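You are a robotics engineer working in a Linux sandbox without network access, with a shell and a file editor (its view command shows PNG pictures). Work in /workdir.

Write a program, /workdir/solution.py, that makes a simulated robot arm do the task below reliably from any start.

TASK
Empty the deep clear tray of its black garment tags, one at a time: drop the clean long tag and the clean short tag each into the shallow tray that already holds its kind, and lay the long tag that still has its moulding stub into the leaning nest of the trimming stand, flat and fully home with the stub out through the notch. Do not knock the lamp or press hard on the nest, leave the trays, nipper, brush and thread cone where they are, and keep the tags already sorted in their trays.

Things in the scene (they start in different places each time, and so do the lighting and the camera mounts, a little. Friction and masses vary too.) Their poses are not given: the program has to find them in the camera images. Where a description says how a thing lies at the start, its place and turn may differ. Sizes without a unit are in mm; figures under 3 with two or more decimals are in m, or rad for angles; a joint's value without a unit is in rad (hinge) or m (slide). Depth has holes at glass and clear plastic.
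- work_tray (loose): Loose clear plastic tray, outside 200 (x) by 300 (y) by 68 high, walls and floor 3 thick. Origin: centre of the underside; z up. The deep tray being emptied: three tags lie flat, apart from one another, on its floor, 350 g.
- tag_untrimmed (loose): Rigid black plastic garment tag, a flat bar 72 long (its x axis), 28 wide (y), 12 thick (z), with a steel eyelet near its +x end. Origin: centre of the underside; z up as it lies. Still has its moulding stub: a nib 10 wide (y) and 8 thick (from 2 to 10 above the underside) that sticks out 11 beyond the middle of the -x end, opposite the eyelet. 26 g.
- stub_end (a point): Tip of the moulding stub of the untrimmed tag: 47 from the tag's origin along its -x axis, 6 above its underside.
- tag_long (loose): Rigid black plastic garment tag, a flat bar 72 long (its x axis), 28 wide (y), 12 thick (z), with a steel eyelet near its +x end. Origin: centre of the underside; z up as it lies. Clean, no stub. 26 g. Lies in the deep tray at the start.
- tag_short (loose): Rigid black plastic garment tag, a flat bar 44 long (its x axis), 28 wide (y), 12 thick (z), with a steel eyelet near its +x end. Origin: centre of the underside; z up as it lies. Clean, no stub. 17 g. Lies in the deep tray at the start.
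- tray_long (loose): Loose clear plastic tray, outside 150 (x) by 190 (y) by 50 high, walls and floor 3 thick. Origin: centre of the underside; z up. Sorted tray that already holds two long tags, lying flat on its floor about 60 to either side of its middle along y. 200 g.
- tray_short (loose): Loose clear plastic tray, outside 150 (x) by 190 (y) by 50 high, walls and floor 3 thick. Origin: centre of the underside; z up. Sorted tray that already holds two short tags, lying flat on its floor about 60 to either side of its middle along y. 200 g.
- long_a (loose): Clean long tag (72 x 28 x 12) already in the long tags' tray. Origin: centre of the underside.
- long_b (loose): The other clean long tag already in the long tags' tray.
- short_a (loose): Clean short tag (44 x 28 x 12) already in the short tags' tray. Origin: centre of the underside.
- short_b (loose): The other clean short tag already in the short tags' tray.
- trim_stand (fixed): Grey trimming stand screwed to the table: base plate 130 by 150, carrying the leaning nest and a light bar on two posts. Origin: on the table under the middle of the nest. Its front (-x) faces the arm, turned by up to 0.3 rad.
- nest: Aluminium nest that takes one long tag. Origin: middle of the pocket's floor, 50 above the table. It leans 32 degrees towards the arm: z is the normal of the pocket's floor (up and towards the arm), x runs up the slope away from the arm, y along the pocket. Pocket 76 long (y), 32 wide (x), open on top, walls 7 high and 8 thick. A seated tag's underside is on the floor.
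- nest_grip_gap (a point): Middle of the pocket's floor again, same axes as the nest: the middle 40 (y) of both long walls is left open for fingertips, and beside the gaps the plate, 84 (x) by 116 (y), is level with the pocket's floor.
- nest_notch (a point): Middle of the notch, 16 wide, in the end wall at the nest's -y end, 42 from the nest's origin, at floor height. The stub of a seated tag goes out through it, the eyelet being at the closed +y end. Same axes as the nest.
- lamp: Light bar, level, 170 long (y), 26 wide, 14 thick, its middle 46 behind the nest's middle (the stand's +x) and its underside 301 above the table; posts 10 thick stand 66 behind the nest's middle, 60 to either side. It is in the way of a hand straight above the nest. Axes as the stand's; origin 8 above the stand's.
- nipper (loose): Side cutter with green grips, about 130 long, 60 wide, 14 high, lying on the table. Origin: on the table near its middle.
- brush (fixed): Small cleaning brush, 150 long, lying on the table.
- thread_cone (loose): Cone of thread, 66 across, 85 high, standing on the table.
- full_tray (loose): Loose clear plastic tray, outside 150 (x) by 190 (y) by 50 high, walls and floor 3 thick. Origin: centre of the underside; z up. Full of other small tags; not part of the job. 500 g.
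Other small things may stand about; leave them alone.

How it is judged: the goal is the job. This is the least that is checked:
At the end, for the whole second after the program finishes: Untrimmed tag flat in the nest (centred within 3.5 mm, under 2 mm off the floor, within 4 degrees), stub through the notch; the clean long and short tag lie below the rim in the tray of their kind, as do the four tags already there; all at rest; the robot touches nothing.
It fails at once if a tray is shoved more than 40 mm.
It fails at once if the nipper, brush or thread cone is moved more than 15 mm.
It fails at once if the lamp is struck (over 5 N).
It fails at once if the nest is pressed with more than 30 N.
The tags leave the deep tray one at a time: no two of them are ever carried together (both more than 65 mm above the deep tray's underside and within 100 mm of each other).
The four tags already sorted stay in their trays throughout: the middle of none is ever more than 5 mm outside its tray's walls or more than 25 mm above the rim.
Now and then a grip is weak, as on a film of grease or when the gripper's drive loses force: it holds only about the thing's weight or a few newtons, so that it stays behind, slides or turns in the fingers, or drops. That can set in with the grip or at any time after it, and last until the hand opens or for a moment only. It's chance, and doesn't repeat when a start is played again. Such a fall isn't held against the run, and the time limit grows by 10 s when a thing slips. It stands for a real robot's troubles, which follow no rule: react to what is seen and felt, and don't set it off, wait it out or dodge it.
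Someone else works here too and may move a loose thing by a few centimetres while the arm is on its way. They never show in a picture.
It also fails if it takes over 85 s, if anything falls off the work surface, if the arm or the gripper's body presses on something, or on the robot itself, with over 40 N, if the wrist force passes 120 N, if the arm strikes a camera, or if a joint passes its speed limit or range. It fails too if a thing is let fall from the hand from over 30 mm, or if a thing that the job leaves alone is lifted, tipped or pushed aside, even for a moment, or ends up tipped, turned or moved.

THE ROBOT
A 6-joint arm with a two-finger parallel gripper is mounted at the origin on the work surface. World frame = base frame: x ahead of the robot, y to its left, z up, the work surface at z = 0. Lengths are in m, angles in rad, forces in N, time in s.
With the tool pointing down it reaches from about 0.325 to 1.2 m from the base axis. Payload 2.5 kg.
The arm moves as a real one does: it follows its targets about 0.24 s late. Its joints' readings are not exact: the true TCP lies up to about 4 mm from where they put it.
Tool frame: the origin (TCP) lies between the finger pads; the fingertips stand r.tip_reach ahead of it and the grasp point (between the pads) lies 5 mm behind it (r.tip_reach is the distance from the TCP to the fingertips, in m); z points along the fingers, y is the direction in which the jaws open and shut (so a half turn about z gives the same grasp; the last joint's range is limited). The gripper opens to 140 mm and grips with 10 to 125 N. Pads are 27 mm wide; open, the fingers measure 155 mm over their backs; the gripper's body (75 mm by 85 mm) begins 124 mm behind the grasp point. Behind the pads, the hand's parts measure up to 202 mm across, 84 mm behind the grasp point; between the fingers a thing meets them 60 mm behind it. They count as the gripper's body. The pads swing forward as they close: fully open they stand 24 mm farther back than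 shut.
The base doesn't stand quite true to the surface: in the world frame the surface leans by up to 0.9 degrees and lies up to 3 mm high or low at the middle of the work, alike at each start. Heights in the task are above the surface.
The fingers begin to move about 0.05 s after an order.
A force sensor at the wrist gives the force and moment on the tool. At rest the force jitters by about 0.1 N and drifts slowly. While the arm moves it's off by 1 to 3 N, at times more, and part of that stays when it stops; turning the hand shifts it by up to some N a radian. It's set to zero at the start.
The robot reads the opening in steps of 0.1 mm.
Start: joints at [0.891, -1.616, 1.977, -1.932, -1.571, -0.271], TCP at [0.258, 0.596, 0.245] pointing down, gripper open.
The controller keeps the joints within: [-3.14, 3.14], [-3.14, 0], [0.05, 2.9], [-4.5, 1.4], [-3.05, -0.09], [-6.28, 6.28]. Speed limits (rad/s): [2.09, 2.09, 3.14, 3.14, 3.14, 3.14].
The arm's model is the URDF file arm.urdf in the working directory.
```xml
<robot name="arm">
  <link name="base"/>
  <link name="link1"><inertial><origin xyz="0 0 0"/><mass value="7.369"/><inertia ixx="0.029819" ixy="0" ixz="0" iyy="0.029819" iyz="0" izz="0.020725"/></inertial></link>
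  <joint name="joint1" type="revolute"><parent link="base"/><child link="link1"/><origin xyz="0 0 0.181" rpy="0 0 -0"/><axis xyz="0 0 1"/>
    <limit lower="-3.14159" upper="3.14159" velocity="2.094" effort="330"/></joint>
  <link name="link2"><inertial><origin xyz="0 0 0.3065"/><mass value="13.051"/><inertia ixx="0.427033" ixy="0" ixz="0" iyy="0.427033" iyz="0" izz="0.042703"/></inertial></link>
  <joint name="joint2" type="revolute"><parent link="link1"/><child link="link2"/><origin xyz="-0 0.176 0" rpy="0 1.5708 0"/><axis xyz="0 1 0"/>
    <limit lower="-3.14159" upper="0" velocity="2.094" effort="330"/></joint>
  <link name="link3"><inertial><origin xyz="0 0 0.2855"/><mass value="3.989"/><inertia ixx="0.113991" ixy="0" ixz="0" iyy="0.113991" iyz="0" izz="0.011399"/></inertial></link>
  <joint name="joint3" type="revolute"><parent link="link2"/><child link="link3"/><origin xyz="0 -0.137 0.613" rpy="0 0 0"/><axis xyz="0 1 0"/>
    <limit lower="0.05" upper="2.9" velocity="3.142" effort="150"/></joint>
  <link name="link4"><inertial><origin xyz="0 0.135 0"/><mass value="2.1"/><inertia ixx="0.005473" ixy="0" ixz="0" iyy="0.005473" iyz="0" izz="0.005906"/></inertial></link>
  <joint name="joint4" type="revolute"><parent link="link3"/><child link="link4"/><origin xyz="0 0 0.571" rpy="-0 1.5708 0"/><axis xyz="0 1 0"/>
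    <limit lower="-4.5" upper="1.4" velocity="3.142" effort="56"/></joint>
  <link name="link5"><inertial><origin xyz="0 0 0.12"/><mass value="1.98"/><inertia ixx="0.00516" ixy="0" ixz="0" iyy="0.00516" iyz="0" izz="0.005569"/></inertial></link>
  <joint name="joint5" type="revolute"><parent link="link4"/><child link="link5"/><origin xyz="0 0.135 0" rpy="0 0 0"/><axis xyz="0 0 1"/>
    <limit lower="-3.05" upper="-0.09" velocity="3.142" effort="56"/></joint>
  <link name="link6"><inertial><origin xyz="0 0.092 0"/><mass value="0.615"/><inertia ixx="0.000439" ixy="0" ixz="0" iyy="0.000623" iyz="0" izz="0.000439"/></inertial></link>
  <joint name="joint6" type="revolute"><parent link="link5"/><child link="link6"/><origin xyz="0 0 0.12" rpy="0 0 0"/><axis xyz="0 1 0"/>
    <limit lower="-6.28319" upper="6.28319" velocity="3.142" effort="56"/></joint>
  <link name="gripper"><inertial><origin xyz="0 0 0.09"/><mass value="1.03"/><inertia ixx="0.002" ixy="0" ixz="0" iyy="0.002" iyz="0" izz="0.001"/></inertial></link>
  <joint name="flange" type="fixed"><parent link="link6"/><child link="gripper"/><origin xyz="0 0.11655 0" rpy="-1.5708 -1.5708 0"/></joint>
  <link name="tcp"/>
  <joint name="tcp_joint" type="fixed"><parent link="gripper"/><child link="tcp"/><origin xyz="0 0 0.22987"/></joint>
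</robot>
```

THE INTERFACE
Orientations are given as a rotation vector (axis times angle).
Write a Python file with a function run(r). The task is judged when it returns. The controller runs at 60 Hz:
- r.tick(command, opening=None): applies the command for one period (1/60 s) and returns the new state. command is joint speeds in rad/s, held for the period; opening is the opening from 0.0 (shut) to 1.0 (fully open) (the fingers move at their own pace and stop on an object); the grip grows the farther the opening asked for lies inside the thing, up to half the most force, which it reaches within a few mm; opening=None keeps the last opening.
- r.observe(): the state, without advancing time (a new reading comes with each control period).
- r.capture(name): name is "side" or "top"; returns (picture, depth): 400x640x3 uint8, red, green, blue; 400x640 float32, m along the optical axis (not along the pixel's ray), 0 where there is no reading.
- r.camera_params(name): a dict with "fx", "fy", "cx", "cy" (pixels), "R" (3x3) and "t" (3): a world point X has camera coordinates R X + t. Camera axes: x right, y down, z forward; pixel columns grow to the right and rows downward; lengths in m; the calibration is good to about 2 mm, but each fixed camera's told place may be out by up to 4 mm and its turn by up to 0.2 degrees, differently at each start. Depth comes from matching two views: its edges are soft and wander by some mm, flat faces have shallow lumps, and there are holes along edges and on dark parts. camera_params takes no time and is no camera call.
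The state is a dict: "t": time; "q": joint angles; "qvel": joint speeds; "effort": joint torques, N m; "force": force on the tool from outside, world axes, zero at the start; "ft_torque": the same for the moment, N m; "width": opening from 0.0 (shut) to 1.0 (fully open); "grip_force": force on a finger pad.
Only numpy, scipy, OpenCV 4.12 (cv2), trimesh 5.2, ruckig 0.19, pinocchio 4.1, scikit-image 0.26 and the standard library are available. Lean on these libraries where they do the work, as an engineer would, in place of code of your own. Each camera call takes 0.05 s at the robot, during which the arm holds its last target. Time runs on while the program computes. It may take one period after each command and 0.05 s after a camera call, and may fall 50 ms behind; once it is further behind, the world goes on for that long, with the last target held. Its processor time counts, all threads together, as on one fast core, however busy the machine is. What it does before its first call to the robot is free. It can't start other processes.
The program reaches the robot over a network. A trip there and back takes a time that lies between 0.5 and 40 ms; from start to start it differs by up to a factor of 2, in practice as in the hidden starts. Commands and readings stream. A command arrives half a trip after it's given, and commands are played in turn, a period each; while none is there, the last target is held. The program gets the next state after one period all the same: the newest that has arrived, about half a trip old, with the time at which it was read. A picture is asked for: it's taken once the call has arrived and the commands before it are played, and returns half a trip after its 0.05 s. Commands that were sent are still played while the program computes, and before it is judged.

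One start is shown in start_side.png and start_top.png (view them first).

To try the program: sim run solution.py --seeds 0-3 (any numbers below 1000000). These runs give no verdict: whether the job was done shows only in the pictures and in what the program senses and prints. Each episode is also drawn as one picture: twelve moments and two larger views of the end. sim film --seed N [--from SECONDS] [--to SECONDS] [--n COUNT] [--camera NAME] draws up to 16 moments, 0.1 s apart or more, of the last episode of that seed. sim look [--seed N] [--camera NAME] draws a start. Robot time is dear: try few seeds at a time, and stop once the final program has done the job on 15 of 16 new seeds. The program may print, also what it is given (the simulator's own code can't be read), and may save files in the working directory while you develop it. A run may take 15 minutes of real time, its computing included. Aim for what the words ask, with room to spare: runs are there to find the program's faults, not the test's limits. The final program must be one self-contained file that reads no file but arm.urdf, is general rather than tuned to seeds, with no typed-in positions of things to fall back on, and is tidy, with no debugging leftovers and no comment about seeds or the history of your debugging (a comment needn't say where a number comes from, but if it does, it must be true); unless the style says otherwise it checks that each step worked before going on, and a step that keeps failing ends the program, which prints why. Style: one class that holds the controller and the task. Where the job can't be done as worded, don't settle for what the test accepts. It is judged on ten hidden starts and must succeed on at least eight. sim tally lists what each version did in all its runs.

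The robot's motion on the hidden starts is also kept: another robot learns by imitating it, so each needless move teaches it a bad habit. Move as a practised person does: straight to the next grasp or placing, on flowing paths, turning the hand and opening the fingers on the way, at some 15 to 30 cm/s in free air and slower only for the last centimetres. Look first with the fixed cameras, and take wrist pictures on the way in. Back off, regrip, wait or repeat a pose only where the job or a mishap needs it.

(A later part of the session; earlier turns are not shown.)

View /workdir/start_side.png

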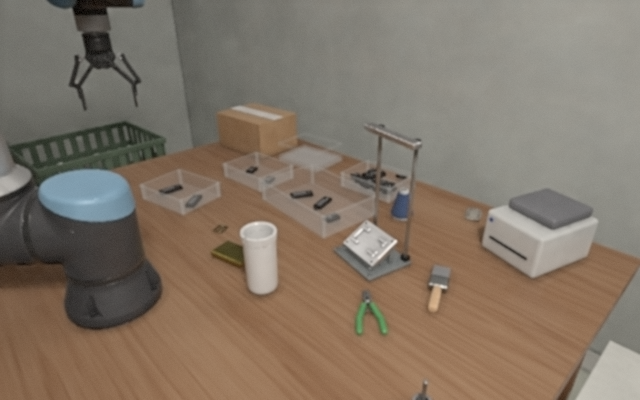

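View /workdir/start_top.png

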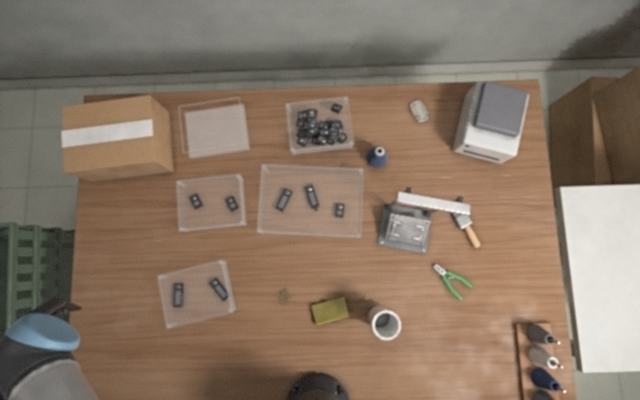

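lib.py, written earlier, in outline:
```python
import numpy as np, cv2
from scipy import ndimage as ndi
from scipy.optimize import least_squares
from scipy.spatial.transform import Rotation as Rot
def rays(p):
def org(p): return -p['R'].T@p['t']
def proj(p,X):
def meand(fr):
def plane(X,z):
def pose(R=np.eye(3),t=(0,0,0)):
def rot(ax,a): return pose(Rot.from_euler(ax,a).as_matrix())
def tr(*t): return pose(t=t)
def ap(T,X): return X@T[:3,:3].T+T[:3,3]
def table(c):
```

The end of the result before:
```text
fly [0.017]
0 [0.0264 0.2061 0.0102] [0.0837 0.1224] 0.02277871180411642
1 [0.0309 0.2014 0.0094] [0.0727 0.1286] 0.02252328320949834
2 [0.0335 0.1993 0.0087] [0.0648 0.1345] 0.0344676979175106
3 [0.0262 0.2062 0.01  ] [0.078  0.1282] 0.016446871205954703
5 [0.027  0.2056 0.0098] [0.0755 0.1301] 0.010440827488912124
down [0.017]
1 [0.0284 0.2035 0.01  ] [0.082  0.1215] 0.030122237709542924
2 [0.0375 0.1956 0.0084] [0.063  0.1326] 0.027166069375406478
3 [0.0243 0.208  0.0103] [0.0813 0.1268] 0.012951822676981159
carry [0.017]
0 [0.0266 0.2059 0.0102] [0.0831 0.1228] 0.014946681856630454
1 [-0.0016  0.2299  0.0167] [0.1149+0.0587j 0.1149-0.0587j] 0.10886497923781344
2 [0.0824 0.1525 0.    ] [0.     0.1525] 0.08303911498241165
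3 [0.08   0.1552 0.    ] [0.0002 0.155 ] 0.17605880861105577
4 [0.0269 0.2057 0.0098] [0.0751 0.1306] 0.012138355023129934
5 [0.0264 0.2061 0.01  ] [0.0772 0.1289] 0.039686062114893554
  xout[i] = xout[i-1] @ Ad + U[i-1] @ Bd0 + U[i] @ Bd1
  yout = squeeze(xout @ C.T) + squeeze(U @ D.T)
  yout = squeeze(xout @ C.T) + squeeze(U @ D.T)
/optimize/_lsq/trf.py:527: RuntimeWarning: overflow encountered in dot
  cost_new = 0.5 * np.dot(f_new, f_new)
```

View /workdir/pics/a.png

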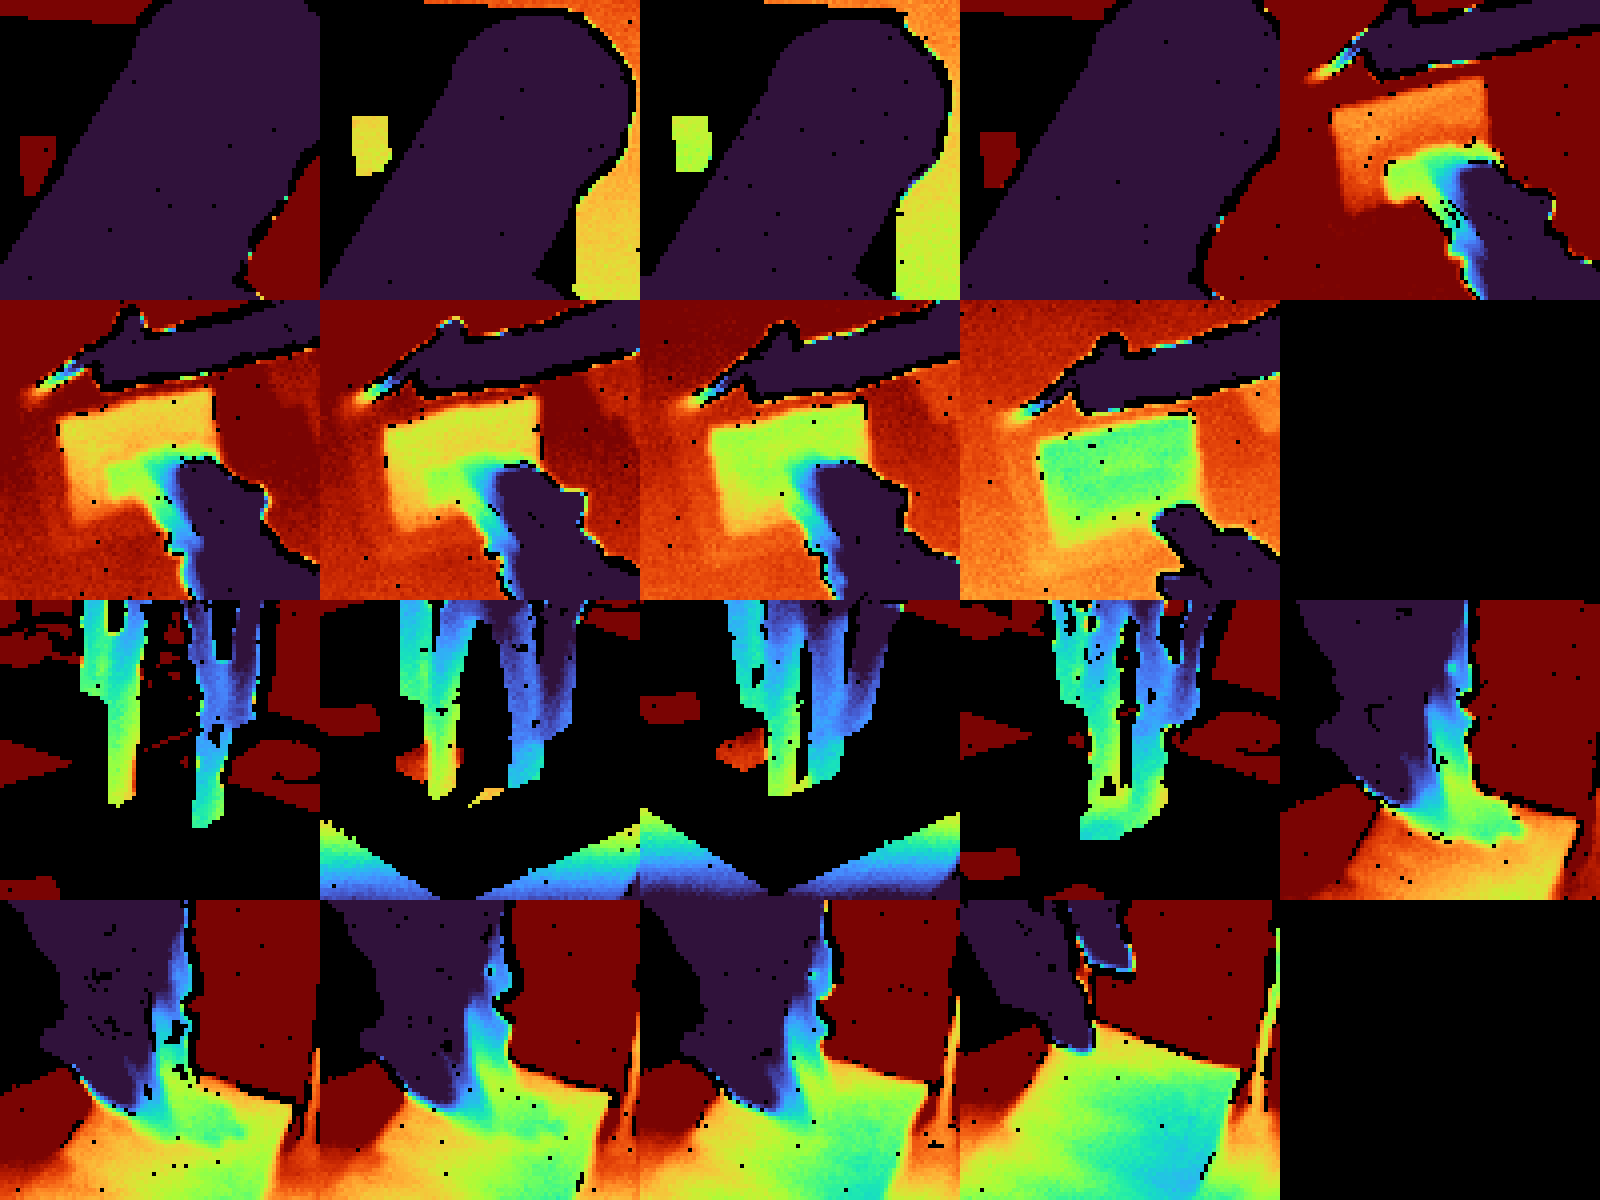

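```bash
cd /workdir; cat > v6.py <<'E'
from lib import *
import pickle,time
from scipy.optimize import minimize
np.set_printoptions(precision=2,suppress=True,linewidth=200)
NEST=tr(0,0,.05)@rot('y',-np.radians(32))
def rect(T,a,b):
    c=ap(T,np.array([[-a,-b,0],[a,-b,0],[a,b,0],[-a,b,0]])/2); return [(c[i],c[(i+1)%4]) for i in range(4)]
E=rect(NEST,.084,.116)+rect(tr(.046,0,.315),.026,.17)+rect(tr(.01,0,.008),.13,.15)
rows=[]
for s in range(6):
    d=pickle.load(open(f'data/s{s}.pkl','rb'))
    T,N,dd,b,tags=rough(d['top'],d['ptop']); row=[]
    for n in('top','side'):
        p=d['p'+n]; im=np.mean([f[0] for f in d[n][:2]],0).astype(np.float32)
        z=meand(d[n]);X=org(p)+rays(p)*z[...,None];Tn=table(plane(X,z)[0])
        u=np.linspace(.1,.9,20)[:,None]
        P=np.array([a+(c-a)*u for a,c in E])
        g=np.dstack([cv2.Sobel(np.sqrt(im),cv2.CV_32F,1,0),cv2.Sobel(np.sqrt(im),cv2.CV_32F,0,1)])
        g=cv2.GaussianBlur(g,(0,0),.7)
        def cost(x,idx):
            uv=proj(p,ap(Tn@tr(x[0]/1e3,x[1]/1e3,0)@rot('z',x[2]/100),P[idx])); t=uv[:,-1]-uv[:,0]; t/=np.linalg.norm(t,axis=1)[:,None]
            G=np.stack([ndi.map_coordinates(g[...,c],[uv[...,1],uv[...,0]],order=1) for c in range(6)],-1).mean(1)
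            return -np.sqrt(np.linalg.norm(G[:,:3]*t[:,1:]-G[:,3:]*t[:,:1],axis=1)).sum()
        x0=np.r_[N[:2,3]*1e3,b[2]*100]; out=[]
        for idx in([0,1,2,3],[4,5,6,7],list(range(8))):
            st=min((x0+[i,j,0] for i in range(-9,10,3) for j in range(-9,10,3)),key=lambda x:cost(x,idx))
            r=minimize(cost,st,args=(idx,),method='Nelder-Mead',options=dict(initial_simplex=st+np.r_[np.zeros((1,3)),np.eye(3)*2],xatol=.05));out.append(r.x-x0)
        print(s,n,*out)
        x=r.x;S=Tn@tr(x[0]/1e3,x[1]/1e3,0)@rot('z',x[2]/100)
        c=proj(p,ap(S,np.array([0.02,0,.15]))).astype(int)-[65 if n=='top' else 50,65 if n=='top' else 80]
        v=cv2.resize(im[c[1]:c[1]+160,c[0]:c[0]+120,::-1].astype(np.uint8),None,fx=4,fy=4,interpolation=cv2.INTER_CUBIC)
        for e in E:
            a=((proj(p,ap(S,np.array(e)))-c+.5)*4-.5).round().astype(int);cv2.line(v,tuple(map(int,a[0])),tuple(map(int,a[1])),(0,255,0),1)
        row.append(v)
    rows.append(np.vstack(row))
cv2.imwrite('pics/a.png',np.hstack(rows[:4]))
E
python3 v6.py
```

View /workdir/pics/a.png

```text
0 top [ 3.6  -1.24  1.96] [0.79 0.92 0.92] [ 1.51 -0.    2.08]
0 side [-2.07 -4.14  3.84] [-13.6   -4.37  -2.93] [-4.93 -5.09  3.81]
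1 top [ 4.33 -1.36  0.78] [ 0.53  0.14 -0.08] [ 1.07 -0.47  0.87]
1 side [ 5.52 -8.62  1.55] [-5.41 -7.4  -2.35] [ 1.91 -9.5   2.97]
2 top [-6.17 -4.72  3.15] [1.85 0.68 1.09] [ 1.47 -0.02  1.81]
2 side [2.79 5.6  4.1 ] [-6.83  6.89 -4.51] [-1.27  4.14  0.85]
3 top [-6.08 -4.    0.63] [ 1.55 -0.67 -0.51] [ 1.92 -1.22 -0.05]
3 side [ 2.14 -0.13  0.4 ] [ -5.92   4.59 -12.9 ] [-0.16 -0.36 -2.46]
4 top [ 2.26 -2.16 -5.46] [-1.83 -0.82 -1.65] [-0.8  -1.11 -1.87]
4 side [ 2.05 -3.95  3.14] [-7.63 -2.06 -6.43] [-3.2  -4.94 -1.98]
5 top [ 1.91 -1.08  1.09] [ 0.09  0.84 -1.25] [ 0.38 -0.15 -0.84]
5 side [-0.69 -2.53  6.1 ] [-14.27  -2.54  -6.65] [-6.42 -4.89  2.98]
```

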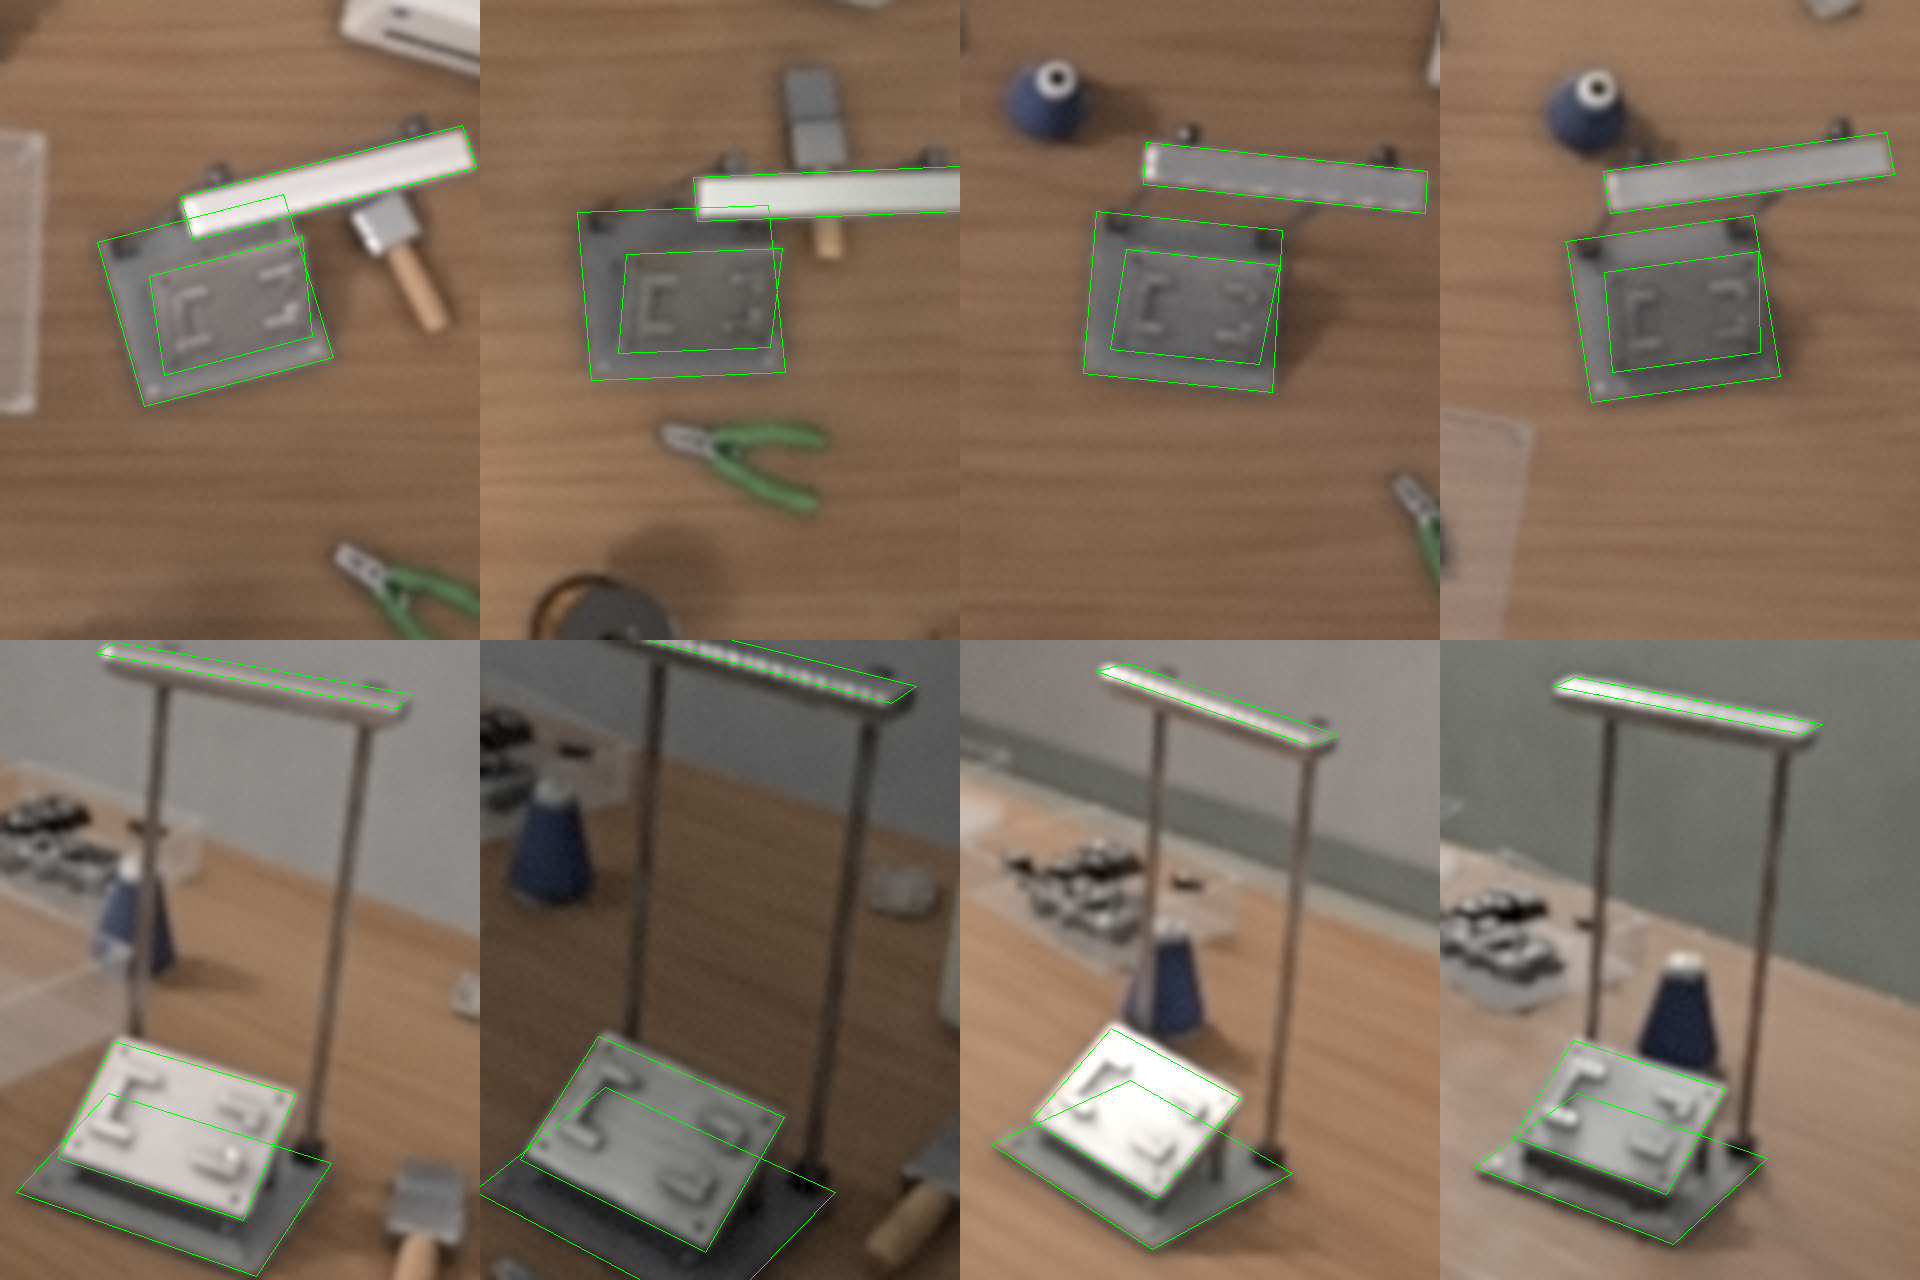

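```bash
cd /workdir; cat > solution.py <<'E'
"""Empty the deep tray: sort the two clean tags and seat the untrimmed one in the nest.

Poses are 4x4 matrices in the table's frame (z = height above the surface), in metres.
The cameras place things to some millimetres only, so the tray's floor and the walls of
the nest's pocket are found by touch.
"""
from collections import deque
from itertools import combinations, product
from types import SimpleNamespace

import cv2
import numpy as np
import pinocchio as pin
from scipy import ndimage, optimize
from scipy.spatial import cKDTree

DT = 1 / 60
JOINT_SPEED = 0.85 * np.array([2.09, 2.09, 3.14, 3.14, 3.14, 3.14])
SERVO = (0.206, 0.010)      # the joints follow their target u as u = q + a q' + b q''
BANDWIDTH = 22.0            # rad/s, of the loop that cancels this lag
SPEED, ACCELERATION = 0.26, 0.7
TURN_RADIUS = 0.22          # a turn of the hand is paced like an arc of this radius

FULL_OPENING, PAD_WIDTH, PAD_THICKNESS = 0.140, 0.027, 0.0075
TIP_HEIGHT = 0.0035         # of the fingertips over the underside of a held tag
TAG_LENGTH = {"short": 0.044, "long": 0.072, "untrimmed": 0.072}
TAG_WIDTH, TAG_HEIGHT, STUB_LENGTH, STUB_WIDTH = 0.028, 0.012, 0.011, 0.010
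DEEP_TRAY, SHALLOW_TRAY, TRAY_FLOOR = (0.200, 0.300, 0.068), (0.150, 0.190, 0.050), 0.003
POCKET, POCKET_WALL = np.array([0.032, 0.076]), 0.007
NEST_HEIGHT, NEST_LEAN, NEST_PLATE = 0.050, np.radians(32), (0.084, 0.116)
LAMP_BEHIND, LAMP_TOP, LAMP_SIZE = 0.046, 0.315, (0.026, 0.170)
ENTRY_ROLL, ENTRY_PITCH = np.radians(18), np.radians(15)
TRIES = 4


def shift(x=0.0, y=0.0, z=0.0):
    pose = np.eye(4)
    pose[:3, 3] = x, y, z
    return pose


def turn(x=0.0, y=0.0, z=0.0):
    """The pose that turns by a rotation vector."""
    pose = np.eye(4)
    pose[:3, :3] = pin.exp3(np.array([x, y, z], float))
    return pose


def planar(x, y, yaw, z=0.0):
    return shift(x, y, z) @ turn(z=yaw)


def apply(pose, points):
    return points @ pose[:3, :3].T + pose[:3, 3]


def local(pose, points):
    return (points - pose[:3, 3]) @ pose[:3, :3]


def yaw_of(pose):
    return np.arctan2(pose[1, 0], pose[0, 0])


def wrap(angle, period=2 * np.pi):
    return (angle + period / 2) % period - period / 2


def sides(length, width, count, inset=0.0):
    """Points along the four sides of a centred rectangle, as an array (4, count, 3)."""
    corners = np.array([[-1, -1, 0], [1, -1, 0], [1, 1, 0], [-1, 1, 0]]) * [length / 2, width / 2, 0]
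    return np.linspace(corners, np.roll(corners, -1, 0), 101, axis=1)[
        :, np.linspace(100 * inset, 100 * (1 - inset), count).round().astype(int)]


def box_distance(points, low, high):
    return np.linalg.norm(np.maximum(np.maximum(low - points, points - high), 0), axis=-1)


def hand_pose(coords):
    """The hand's pose from its coordinates: x, y, z, lean about x and y, yaw."""
    return shift(*coords[:3]) @ turn(coords[3], coords[4]) @ turn(z=coords[5]) @ turn(x=np.pi)


def hand_coords(pose, near_yaw):
    back = -pose[:3, 2]
    lean = np.array([-back[1], back[0]]) / np.sinc(np.arccos(min(back[2], 1.0)) / np.pi)
    yaw = yaw_of(turn(*-lean) @ pose)
    return np.r_[pose[:3, 3], lean, near_yaw + wrap(yaw - near_yaw)]


def pad_setback(opening):
    """How much farther back the pads stand than when shut: they swing on 100 mm links."""
    return 0.1 * (1 - np.sqrt(1 - (opening / 0.2 - 0.049) ** 2))


class TagSorter:
    def __init__(self, robot):
        self.model = pin.buildModelFromUrdf("arm.urdf")
        self.data = self.model.createData()
        self.tcp = self.model.getFrameId("tcp")
        self.robot = robot
        self.state = robot.observe()
        self.target = self.state["q"].copy()
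        self.planned_q = self.target.copy()
        self.servo_q, self.servo_speed = self.target.copy(), np.zeros(6)
        self.wrenches = deque(maxlen=14)
        self.opening = self.wanted_opening = FULL_OPENING
        self.held_width = None
        self.floor_felt = False

    # ------------------------------------------------------------------ the job

    def run(self):
        self.survey()
        here = self.rest[:3]
        for kind in sorted(("long", "short"), key=lambda k: np.linalg.norm(self.todo[k].pose[:3, 3] - here)):
            self.pick(self.todo[kind])
            self.put_in_tray(self.todo[kind], self.trays[kind])
        self.pick(self.todo["untrimmed"])
        self.put_in_nest(self.todo["untrimmed"])
        self.follow(self.end_time() + 0.2)
        self.capture("top"); self.capture("side")

    def pick(self, tag):
        self.wanted_opening = TAG_WIDTH + 0.022
        grip = shift(z=TIP_HEIGHT + self.robot.tip_reach) @ turn(x=np.pi)
        if tag.kind != "untrimmed" and abs(wrap(yaw_of(tag.pose) - self.goal()[5])) > np.pi / 2:
            grip = grip @ turn(z=np.pi)
        self.grip = grip
        goal = tag.pose @ grip
        arrival = self.travel(goal)
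        self.follow(arrival - 0.6); self.capture("top"); self.capture("side")
        self.follow(arrival); self.capture("side")
        if self.floor_felt:
            self.descend(goal, 0.013, 0.025)
        else:
            self.descend(goal @ shift(z=0.014), 0.028, 0.012)
            tip = self.measured()[2] - self.robot.tip_reach + pad_setback(self.opening)
            print("floor", tip - tag.pose[2, 3])
            self.table = self.table @ shift(z=tip - tag.pose[2, 3])
            self.halt(self.measured())
            self.floor_felt = True
            self.follow(self.stroke(self.to(goal)))
        self.wanted_opening = 0.0
        while self.opening > max(self.width() - 0.012, 0):
            self.step()
        self.held_width = self.width()
        print(tag.kind, "width", self.held_width, self.state["grip_force"], self.state["t"])

    def put_in_tray(self, tag, tray):
        spot = self.free_spot(tag, tray)
        goal = shift(z=0.002) @ spot @ self.grip
        arrival = self.travel(goal)
        self.follow(arrival - 0.6); self.capture("top"); self.capture("side")
        self.follow(arrival); self.capture("side")
        print("put", self.descend(goal, 0.008, 0.025))
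        self.release()
        tag.pose = spot

    def put_in_nest(self, tag):
        entry = np.array([POCKET[0] / 2 - 0.007, POCKET[1] / 2 - 0.014, 0.0])
        up, across, along = self.nest[:3, 2], self.nest[:3, 0], self.nest[:3, 1]
        self.follow(self.travel(self.cornered(entry), 0.035))
        self.capture("side"); self.capture("top")
        print(self.descend(self.cornered(entry - [0, 0, 0.009]), 0.019, 0.008, -up, nest=True))
        corner = self.corner()
        floor = corner[2]
        corner[2] += 0.002
        self.follow(self.stroke(self.to(self.cornered(corner))))
        print(self.slide(along * 0.03, 0.015))
        corner[1] = self.corner()[1] - 0.0015
        self.follow(self.stroke(self.to(self.cornered(corner))))
        print(self.slide(across * 0.02, 0.012))
        depth = POCKET_WALL - 0.002
        home = np.array([self.corner()[0] + depth * np.tan(ENTRY_ROLL) - 0.002,
                         corner[1] + 0.0015 + depth * np.tan(ENTRY_PITCH) - 0.002, floor])
        print("HOME", (home - [0.014, 0.036, 0]) * 1e3, self.state["t"])
        self.follow(self.stroke(self.to(self.cornered(home + [0, 0, 0.004], 0, np.radians(3))), ramp=0.4) - 0.15)
        print(self.follow(self.stroke(self.to(self.cornered(home + [0, 0, 0.0005], 0, 0)), 0.006), -up))
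        self.probe()
        self.release()
        self.stroke(np.r_[up * 0.1, 0, 0, 0])

    def probe(self):
        pass

    def cornered(self, corner, roll=ENTRY_ROLL, pitch=ENTRY_PITCH):
        """The hand's pose that holds the tag's leading corner lowest, at a point of the nest's frame."""
        return (self.nest @ shift(*corner) @ turn(x=-pitch) @ turn(y=roll) @ turn(z=np.pi / 2)
                @ shift(-TAG_LENGTH["untrimmed"] / 2, TAG_WIDTH / 2) @ self.grip)

    def corner(self):
        """Where the held tag's leading corner is, in the nest's frame."""
        tag = hand_pose(self.goal()) @ np.linalg.inv(self.grip)
        return local(self.nest, apply(tag, np.array([TAG_LENGTH["untrimmed"] / 2, -TAG_WIDTH / 2, 0])))

    def release(self):
        self.wanted_opening = self.held_width + 0.012
        self.opening = self.held_width - 0.004
        self.held_width = None
        self.follow(self.clock + 0.22)

    def free_spot(self, tag, tray):
        """The pose on the tray's floor that leaves most room around the tag and the fingers."""
        others = [self.outline(t) for t in self.tags if t is not tag and self.inside(tray, t.pose[:3, 3])]
        points = np.vstack([apply(tray.pose, sides(*np.subtract(tray.size[:2], 0.006), 20).reshape(-1, 3)), *others])
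        points[:, 2] = TRAY_FLOOR
        body = np.array([TAG_LENGTH[tag.kind] / 2, TAG_WIDTH / 2, 1])
        pads = np.array([PAD_WIDTH / 2, TAG_WIDTH / 2 + 0.004 + PAD_THICKNESS, 1])
        flip = np.pi * round(wrap(yaw_of(tag.pose) - yaw_of(tray.pose)) / np.pi)

        def merit(spot):
            near = local(tray.pose @ planar(*spot), points)
            room = min(box_distance(near, -body, body).min(), box_distance(near, -pads, pads).min())
            return min(room, 0.018) - 0.05 * np.hypot(*spot[:2]) - 0.002 * abs(spot[2])

        x, y, yaw = max(product(np.linspace(-0.024, 0.024, 5), np.linspace(-0.014, 0.014, 5), (-0.3, 0, 0.3)), key=merit)
        print("spot", x, y, yaw, merit((x, y, yaw)))
        return tray.pose @ planar(x, y, yaw + flip, TRAY_FLOOR)

    # ------------------------------------------------------------------ seeing

    def capture(self, name):
        return self.robot.capture(name)

    def calibrate(self, name, depth):
        """The camera's geometry in the frame of the table's surface as that camera sees it."""
        p = self.robot.camera_params(name)
        rows, columns = np.indices(depth.shape)
        rays = np.dstack([(columns - p["cx"]) / p["fx"], (rows - p["cy"]) / p["fy"], np.ones(depth.shape)]) @ p["R"]
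        origin = -p["R"].T @ p["t"]
        points = (origin + rays[::3, ::3] * depth[::3, ::3, None]).reshape(-1, 3)
        points = points[(abs(points[:, 2]) < 0.03) & (np.hypot(points[:, 0], points[:, 1]) < 0.9) & (points[:, 0] > 0.2)]
        design, flat = np.c_[points[:, :2], np.ones(len(points))], np.ones(len(points), bool)
        for tolerance in (0.01, 0.006, 0.004, 0.004, 0.004):
            plane = np.linalg.lstsq(design[flat], points[flat, 2], rcond=None)[0]
            flat = abs(design @ plane - points[:, 2]) < tolerance
        table = shift(z=plane[2]) @ turn(plane[1], -plane[0])
        lens = np.array([[p["fx"], 0, p["cx"]], [0, p["fy"], p["cy"]], [0, 0, 1]])
        return SimpleNamespace(plane=plane, origin=local(table, origin), rays=(rays @ table[:3, :3]).astype(np.float32),
                               matrix=lens @ np.c_[p["R"], p["t"]] @ table)

    def pixels(self, name, points):
        """Rows and columns, stacked on the first axis, at which a camera sees points."""
        u, v, w = np.moveaxis(apply(self.cameras[name].matrix, points), -1, 0)
        return np.array([v / w, u / w])

    def heights(self, depth):
        top = self.cameras["top"]
        return np.where(depth > 0, top.origin[2] + top.rays[..., 2] * depth, np.nan)

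    def on_plane(self, where, plane):
        """Where the top camera's rays through some pixels meet the xy plane of a pose."""
        top = self.cameras["top"]
        rays = top.rays[where]
        return top.origin + rays * ((plane[:3, 3] - top.origin) @ plane[:3, 2] / (rays @ plane[:3, 2]))[..., None]

    def survey(self):
        """Find the table, the stand, the trays and the tags before moving."""
        shots = [self.capture("top") for _ in range(3)]
        depths = np.array([depth for _, depth in shots])
        depth = depths.sum(0) / np.maximum((depths > 0).sum(0), 1).astype(np.float32)
        picture = np.mean([picture for picture, _ in shots], 0, np.float32)
        self.side_picture, side_depth = self.capture("side")
        self.cameras = {"top": self.calibrate("top", depth), "side": self.calibrate("side", side_depth)}
        plane = np.mean([camera.plane for camera in self.cameras.values()], 0)
        self.table = shift(z=plane[2]) @ turn(plane[1], -plane[0])
        self.clock = 0.0
        self.rest = np.zeros(6)
        self.halt(self.measured())
        self.find_stand(picture, depth)
        self.tags = self.islands(depth)
        self.find_trays(depth)

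    def find_stand(self, picture, depth):
        """Find the light bar by its height, then fit its edges and the base plate's to the picture."""
        labels, _ = ndimage.label(abs(self.heights(depth) - LAMP_TOP) < 0.014)
        for label in np.flatnonzero(np.bincount(labels.ravel())[1:] > 200) + 1:
            points = self.on_plane(labels == label, shift(z=LAMP_TOP))[:, :2]
            axes = np.linalg.eigh(np.cov(points.T))[1]
            width, length = np.ptp(np.percentile(points @ axes, [1, 99], axis=0), axis=0)
            if abs(length - LAMP_SIZE[1]) < 0.025 and width < 0.06:
                break
        else:
            raise RuntimeError("the trimming stand is not in sight")
        back = axes[:, 0] * np.sign(axes[0, 0])
        guess = np.r_[np.median(points, 0) - LAMP_BEHIND * back, np.arctan2(back[1], back[0])]
        lamp = sides(*LAMP_SIZE, 20, 0.1) + [LAMP_BEHIND, 0, LAMP_TOP]
        base = sides(0.130, 0.150, 20, 0.1)[2:] + [0.010, 0, 0.006]
        edges = np.concatenate([lamp, base])
        smooth = cv2.GaussianBlur(np.sqrt(picture), (0, 0), 0.7)
        slopes = [cv2.Sobel(smooth, cv2.CV_32F, *order) for order in ((1, 0), (0, 1))]
        scale = np.array([0.003, 0.003, 0.03])

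        def misfit(step):
            rows, columns = self.pixels("top", apply(planar(*guess + step * scale), edges)).astype(np.float32)
            run = np.c_[columns[:, -1] - columns[:, 0], rows[:, -1] - rows[:, 0]]
            run /= np.linalg.norm(run, axis=1, keepdims=True)
            by_column, by_row = (cv2.remap(slope, columns, rows, cv2.INTER_LINEAR).mean(1) for slope in slopes)
            return -np.sqrt(np.linalg.norm(by_column * run[:, 1:] - by_row * run[:, :1], axis=1)).sum()

        start = min(map(np.array, product(range(-2, 3), range(-3, 4), (-1, 0, 1))), key=misfit)
        simplex = start + np.vstack([np.zeros(3), 0.5 * np.eye(3)])
        best = optimize.minimize(misfit, start, method="Nelder-Mead",
                                 options=dict(initial_simplex=simplex, xatol=0.02, fatol=0.01))
        self.stand = planar(*guess + best.x * scale)
        self.nest = self.stand @ shift(z=NEST_HEIGHT) @ turn(y=-NEST_LEAN)

    def islands(self, depth):
        """The whole tags that lie flat in trays: clear plastic gives no depth, so each is an island."""
        count, labels, stats, _ = cv2.connectedComponentsWithStats((depth > 0).astype(np.uint8), connectivity=4)
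        top, tags = self.cameras["top"], []
        for label in range(1, count):
            column, row, columns, rows, area = stats[label]
            if not 80 < area < 400:
                continue
            mask = labels[row:row + rows, column:column + columns] == label
            where = tuple(np.argwhere(mask).T + [[row], [column]])
            height = np.median(top.origin[2] + top.rays[where][:, 2] * depth[where])
            where = tuple(np.argwhere(ndimage.binary_fill_holes(mask)).T + [[row], [column]])
            points = self.on_plane(where, shift(z=TRAY_FLOOR + TAG_HEIGHT / 2))[:, :2]
            middle = points.mean(0)
            variance, axes = np.linalg.eigh(np.cov(points.T))
            width, length = np.sqrt(12 * variance)
            across, along = ((points - middle) @ axes).T
            ends = [abs(across[a > a.max() - 0.0055]).mean() for a in (along, -along)]
            kind = "short" if length < 0.058 else "untrimmed" if min(ends) < 0.0047 and length > 0.074 else "long"
            if (abs(height - TRAY_FLOOR - TAG_HEIGHT) > 0.005 or not -0.003 < width - TAG_WIDTH < 0.007
                    or not -0.003 < length - TAG_LENGTH[kind] < 0.009):
                continue
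            axis = axes[:, 1] * (1 if ends[0] > ends[1] else -1)
            if kind == "untrimmed":
                middle += 0.0021 * axis     # the stub draws the outline's centroid this far towards it
            tags.append(SimpleNamespace(kind=kind, pose=planar(*middle, np.arctan2(axis[1], axis[0]), TRAY_FLOOR)))
        return tags

    def hole_field(self, depth):
        """Signed distance in pixels from the outline of the trays' holes in the depth picture."""
        holes = cv2.morphologyEx((depth == 0).astype(np.uint8), cv2.MORPH_OPEN, np.ones((3, 3), np.uint8))
        _, labels, stats, _ = cv2.connectedComponentsWithStats(1 - holes, connectivity=4)
        holes[(stats[:, cv2.CC_STAT_AREA] < 900)[labels]] = 1
        return cv2.distanceTransform(1 - holes, cv2.DIST_L2, 3) - cv2.distanceTransform(holes, cv2.DIST_L2, 3)

    def fit_tray(self, field, size, guess, reach):
        """Fit a tray's outline to the hole field, coarse to fine; returns the tray and its misfit in pixels."""
        rim = sides(*size[:2], 6, 0.08).reshape(-1, 3)
        rim = rim[:, 0] + 1j * rim[:, 1]
        best, reach = np.array(guess), np.array(reach)
        for count, cap in ((9, 8), (5, 4), (5, 2), (5, 2)):
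            trials = best + reach * np.array(list(product(np.linspace(-1, 1, count), repeat=3)))
            ring = (trials[:, 0] + 1j * trials[:, 1])[:, None] + np.exp(1j * trials[:, 2:]) * rim
            edges = [ndimage.map_coordinates(field, self.pixels("top", np.dstack([ring.real, ring.imag, 0 * ring.real + z])),
                                             order=1, mode="nearest") for z in (0, size[2])]
            misfit = np.minimum(abs(np.maximum(*edges)), cap).mean(1)
            best, reach = trials[misfit.argmin()], reach * 2 / (count - 1)
        return SimpleNamespace(pose=planar(*best), size=size), misfit.min()

    def find_trays(self, depth):
        """The deep tray is the one around the untrimmed tag; a sorted tray lies around a pair of like tags."""
        field = self.hole_field(depth)
        deep = []
        untrimmed = [tag for tag in self.tags if tag.kind == "untrimmed"]
        kinds = [[tag for tag in self.tags if tag.kind == kind] for kind in ("long", "short")]
        for trio in product(untrimmed, *kinds):
            points = np.array([tag.pose[:2, 3] for tag in trio])
            if np.linalg.norm(points - points.mean(0), axis=1).max() < 0.13:
                deep.append((*self.fit_tray(field, DEEP_TRAY, [*points.mean(0), 0], (0.045, 0.045, 0.5)), trio))
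        deep = [fit for fit in deep if all(self.inside(fit[0], tag.pose[:3, 3]) for tag in fit[2])]
        if not deep:
            raise RuntimeError("the deep tray with its three tags is not in sight")
        tray, misfit, trio = min(deep, key=lambda fit: fit[1])
        self.trays, self.todo, tags = {"deep": tray}, {tag.kind: tag for tag in trio}, list(trio)
        self.misfits = [misfit]
        for kind, alike in zip(("long", "short"), kinds):
            fits = []
            for pair in combinations([tag for tag in alike if tag is not self.todo[kind]], 2):
                a, b = (tag.pose[:2, 3] for tag in pair)
                if 0.08 < np.linalg.norm(a - b) < 0.16:
                    yaw = wrap(np.arctan2(*(a - b)[::-1]) - np.pi / 2, np.pi)
                    fits.append((*self.fit_tray(field, SHALLOW_TRAY, [*(a + b) / 2, yaw], (0.035, 0.025, 0.5)), pair))
            if not fits:
                raise RuntimeError(f"the tray of {kind} tags is not in sight")
            self.trays[kind], misfit, pair = min(fits, key=lambda fit: fit[1])
            self.misfits.append(misfit)
            tags += pair
        self.tags = tags

    @staticmethod
    def inside(tray, point):
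        return bool(np.all(abs(local(tray.pose, point)[:2]) < np.array(tray.size[:2]) / 2))

    @staticmethod
    def outline(tag):
        return apply(tag.pose, sides(TAG_LENGTH[tag.kind], TAG_WIDTH, 7).reshape(-1, 3) + [0, 0, TAG_HEIGHT])

    # ------------------------------------------------------------------ moving

    def travel(self, goal, standoff=None):
        """Plan the way up, across and over a goal; returns the time at which to start down."""
        cruise = DEEP_TRAY[2] + 0.028 + self.robot.tip_reach
        start = self.goal()
        over = hand_coords(goal, start[5])
        back = -goal[:3, 2]
        over[:3] += back * max((cruise - over[2]) / back[2], 0)
        begin = self.clock
        if start[2] < cruise:
            begin = self.stroke(np.r_[0, 0, cruise - start[2], 0, 0, 0]) - 0.5
        return self.stroke(over - self.goal(), start=max(begin, self.clock)) - 0.45

    def descend(self, goal, slow_part, creep, direction=None, nest=False):
        """Go down to a goal, the last part slowly and by feel; returns whether something was touched."""
        way = self.to(goal)
        length = np.linalg.norm(way[:3])
        share = min((slow_part + 0.25 * creep) / length, 1.0)
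        arrival = self.stroke(way * (1 - share))
        end = self.stroke(way * share, creep, max(arrival - 0.3, self.clock), ramp=0.12)
        self.follow(arrival)
        return self.follow(end, way[:3] / length)

    def slide(self, way, speed):
        return self.follow(self.stroke(np.r_[way, 0, 0, 0], speed, ramp=0.12), way / np.linalg.norm(way))

    def stroke(self, way, speed=SPEED, start=None, ramp=None):
        """Add a smooth straight move to the plan; moves that overlap in time blend. Returns its end time."""
        length = max(np.linalg.norm(way[:3]), np.linalg.norm(way[3:]) * TURN_RADIUS * speed / SPEED)
        ramp = ramp or np.clip(np.sqrt(length / ACCELERATION), 0.12, 0.45)
        span = max(length / speed, ramp)
        start = self.clock if start is None else start
        self.changes = np.vstack([self.changes, np.r_[start, ramp, way / span], np.r_[start + span, ramp, -way / span]])
        return start + span + ramp

    def planned(self, time):
        """The hand's coordinates at a time. Each row of the plan is a start, a ramp time and a change of velocity."""
        ramp = self.changes[:, 1]
        phase = np.maximum((time - self.changes[:, 0]) / ramp, 0)
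        return self.rest + (ramp * np.where(phase < 1, phase ** 3 - phase ** 4 / 2, phase - 0.5)) @ self.changes[:, 2:]

    def end_time(self):
        return self.changes[:, :2].sum(1).max(initial=self.clock)

    def goal(self):
        return self.planned(self.end_time())

    def to(self, pose):
        goal = self.goal()
        return hand_coords(pose, goal[5]) - goal

    def halt(self, coords):
        self.rest, self.changes = coords, np.empty((0, 8))

    def follow(self, until, feel=None):
        """Play the plan up to a time. With a direction to feel in, stop at a touch and return True."""
        while self.clock < until:
            self.step()
            if feel is not None and self.touched(feel):
                self.halt(self.measured() - np.r_[feel * 0.0002, 0, 0, 0])
                return True
        return False

    def touched(self, direction):
        history = np.array(self.wrenches)
        change = history[-1] - history[:-4].mean(0)
        return -change[:3] @ direction > 1.3 or np.linalg.norm(change[3:]) > 0.1

    # ------------------------------------------------------------------ the controller

    def forward(self, q):
        pin.framesForwardKinematics(self.model, self.data, q)
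        return self.data.oMf[self.tcp].homogeneous

    def inverse(self, coords, q, rounds=2):
        pose = self.table @ hand_pose(coords)
        for _ in range(rounds):
            error = pin.log6(pin.SE3(np.linalg.solve(self.forward(q), pose))).vector
            q = q + np.linalg.solve(pin.computeFrameJacobian(self.model, self.data, q, self.tcp), error)
        return q

    def measured(self):
        return hand_coords(np.linalg.solve(self.table, self.forward(self.state["q"])), self.planned(self.clock)[5]
                           if hasattr(self, "changes") else 0.0)

    def width(self):
        return self.state["width"] * FULL_OPENING

    def advance_servo(self):
        for _ in range(2):
            self.servo_speed += DT / 2 * (self.target - self.servo_q - SERVO[0] * self.servo_speed) / SERVO[1]
            self.servo_q += DT / 2 * self.servo_speed
        self.clock += DT

    def step(self):
        """One control period: lead the target so that a model of the lagging servo stays on the plan."""
        held = round((self.robot.observe()["t"] - self.state["t"]) / DT)
        if self.end_time() > self.clock and self.wrenches:
            for _ in range(min(held, 8)):
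                self.advance_servo()
        before, now, after = (self.inverse(self.planned(self.clock + k * DT), self.planned_q) for k in (-1, 0, 1))
        self.planned_q = after
        acceleration = ((after - 2 * now + before) / DT ** 2 + BANDWIDTH ** 2 * (now - self.servo_q)
                        + 2 * BANDWIDTH * ((now - before) / DT - self.servo_speed))
        wanted = self.servo_q + SERVO[0] * self.servo_speed + SERVO[1] * acceleration
        command = (wanted - self.target) / DT
        command /= max(1.0, np.max(abs(command) / JOINT_SPEED))
        self.target += command * DT
        self.opening += np.clip(self.wanted_opening - self.opening, -0.11 * DT, 0.11 * DT)
        self.state = self.robot.tick(command, self.opening / FULL_OPENING)
        self.wrenches.append(np.r_[self.state["force"], self.state["ft_torque"]])
        self.advance_servo()


def run(r):
    try:
        TagSorter(r).run()
    except RuntimeError as reason:
        print("Stopped:", reason)
E
cat > off.py <<'E'
import pickle,time,sys,numpy as np,cv2
from solution import *
np.set_printoptions(precision=4,suppress=True,linewidth=200)
class Fake:
    tip_reach=.014
    def __init__(s,d): s.d=d;s.i=0
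    def observe(s): return dict(t=0,q=np.array([0.891,-1.616,1.977,-1.932,-1.571,-0.271]),width=1)
    def capture(s,n): s.i+=1; return s.d[n][s.i%len(s.d[n])]
    def camera_params(s,n): return s.d['p'+n]
if __name__=='__main__':
  ims=[]
  for s in range(6):
    d=pickle.load(open(f'data/s{s}.pkl','rb')); a=TagSorter(Fake(d)); t=time.process_time(); a.survey(); print(s,time.process_time()-t,a.stand[:2,3],yaw_of(a.stand),[(t.kind,round(yaw_of(t.pose),2)) for t in a.tags])
    im=cv2.resize(d['top'][0][0][130:340,130:480,::-1],None,fx=2,fy=2)
    for P in [apply(t.pose,sides(*t.size[:2],12).reshape(-1,3)+[0,0,t.size[2]]) for t in a.trays.values()]+[a.outline(t) for t in a.tags]:
        for r,c in a.pixels('top',P).T: cv2.circle(im,(int((c-130)*2+1),int((r-130)*2+1)),1,(0,255,0),-1)
    ims.append(im)
  cv2.imwrite('pics/a.png',np.vstack([np.hstack(ims[i:i+2]) for i in(0,2,4)]))
E
python3 off.py
```

View /workdir/pics/a.png

```text
0 0.08408288799999997 [ 0.5312 -0.3372] 0.23862286058991855 [('untrimmed', np.float64(0.26)), ('long', np.float64(2.64)), ('short', np.float64(-3.04)), ('long', np.float64(-2.77)), ('long', np.float64(-2.69)), ('short', np.float64(3.06)), ('short', np.float64(-2.66))]
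1 0.05387429300000002 [ 0.4664 -0.4106] 0.013807809766465368 [('untrimmed', np.float64(-0.47)), ('long', np.float64(-3.06)), ('short', np.float64(-2.88)), ('long', np.float64(-2.92)), ('long', np.float64(0.35)), ('short', np.float64(-3.0)), ('short', np.float64(0.49))]
2 0.04940586499999999 [ 0.5628 -0.2439] -0.08902324226537998 [('untrimmed', np.float64(0.42)), ('long', np.float64(3.0)), ('short', np.float64(2.98)), ('long', np.float64(-0.39)), ('long', np.float64(-2.79)), ('short', np.float64(0.04)), ('short', np.float64(-0.07))]
3 0.04723727299999991 [ 0.5984 -0.2334] 0.16086672021892612 [('untrimmed', np.float64(-0.35)), ('long', np.float64(2.53)), ('short', np.float64(0.16)), ('long', np.float64(0.43)), ('long', np.float64(-2.93)), ('short', np.float64(0.17)), ('short', np.float64(0.19))]
4 0.0567001359999999 [ 0.6267 -0.2672] -0.2065840201851874 [('untrimmed', np.float64(0.55)), ('long', np.float64(-2.83)), ('short', np.float64(0.14)), ('long', np.float64(2.99)), ('long', np.float64(0.21)), ('short', np.float64(0.33)), ('short', np.float64(0.21))]
5 0.05555417499999993 [ 0.5399 -0.2531] 0.0018490645007653295 [('untrimmed', np.float64(-0.12)), ('long', np.float64(-3.12)), ('short', np.float64(0.18)), ('long', np.float64(-0.21)), ('long', np.float64(2.52)), ('short', np.float64(-0.1)), ('short', np.float64(-2.77))]
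```

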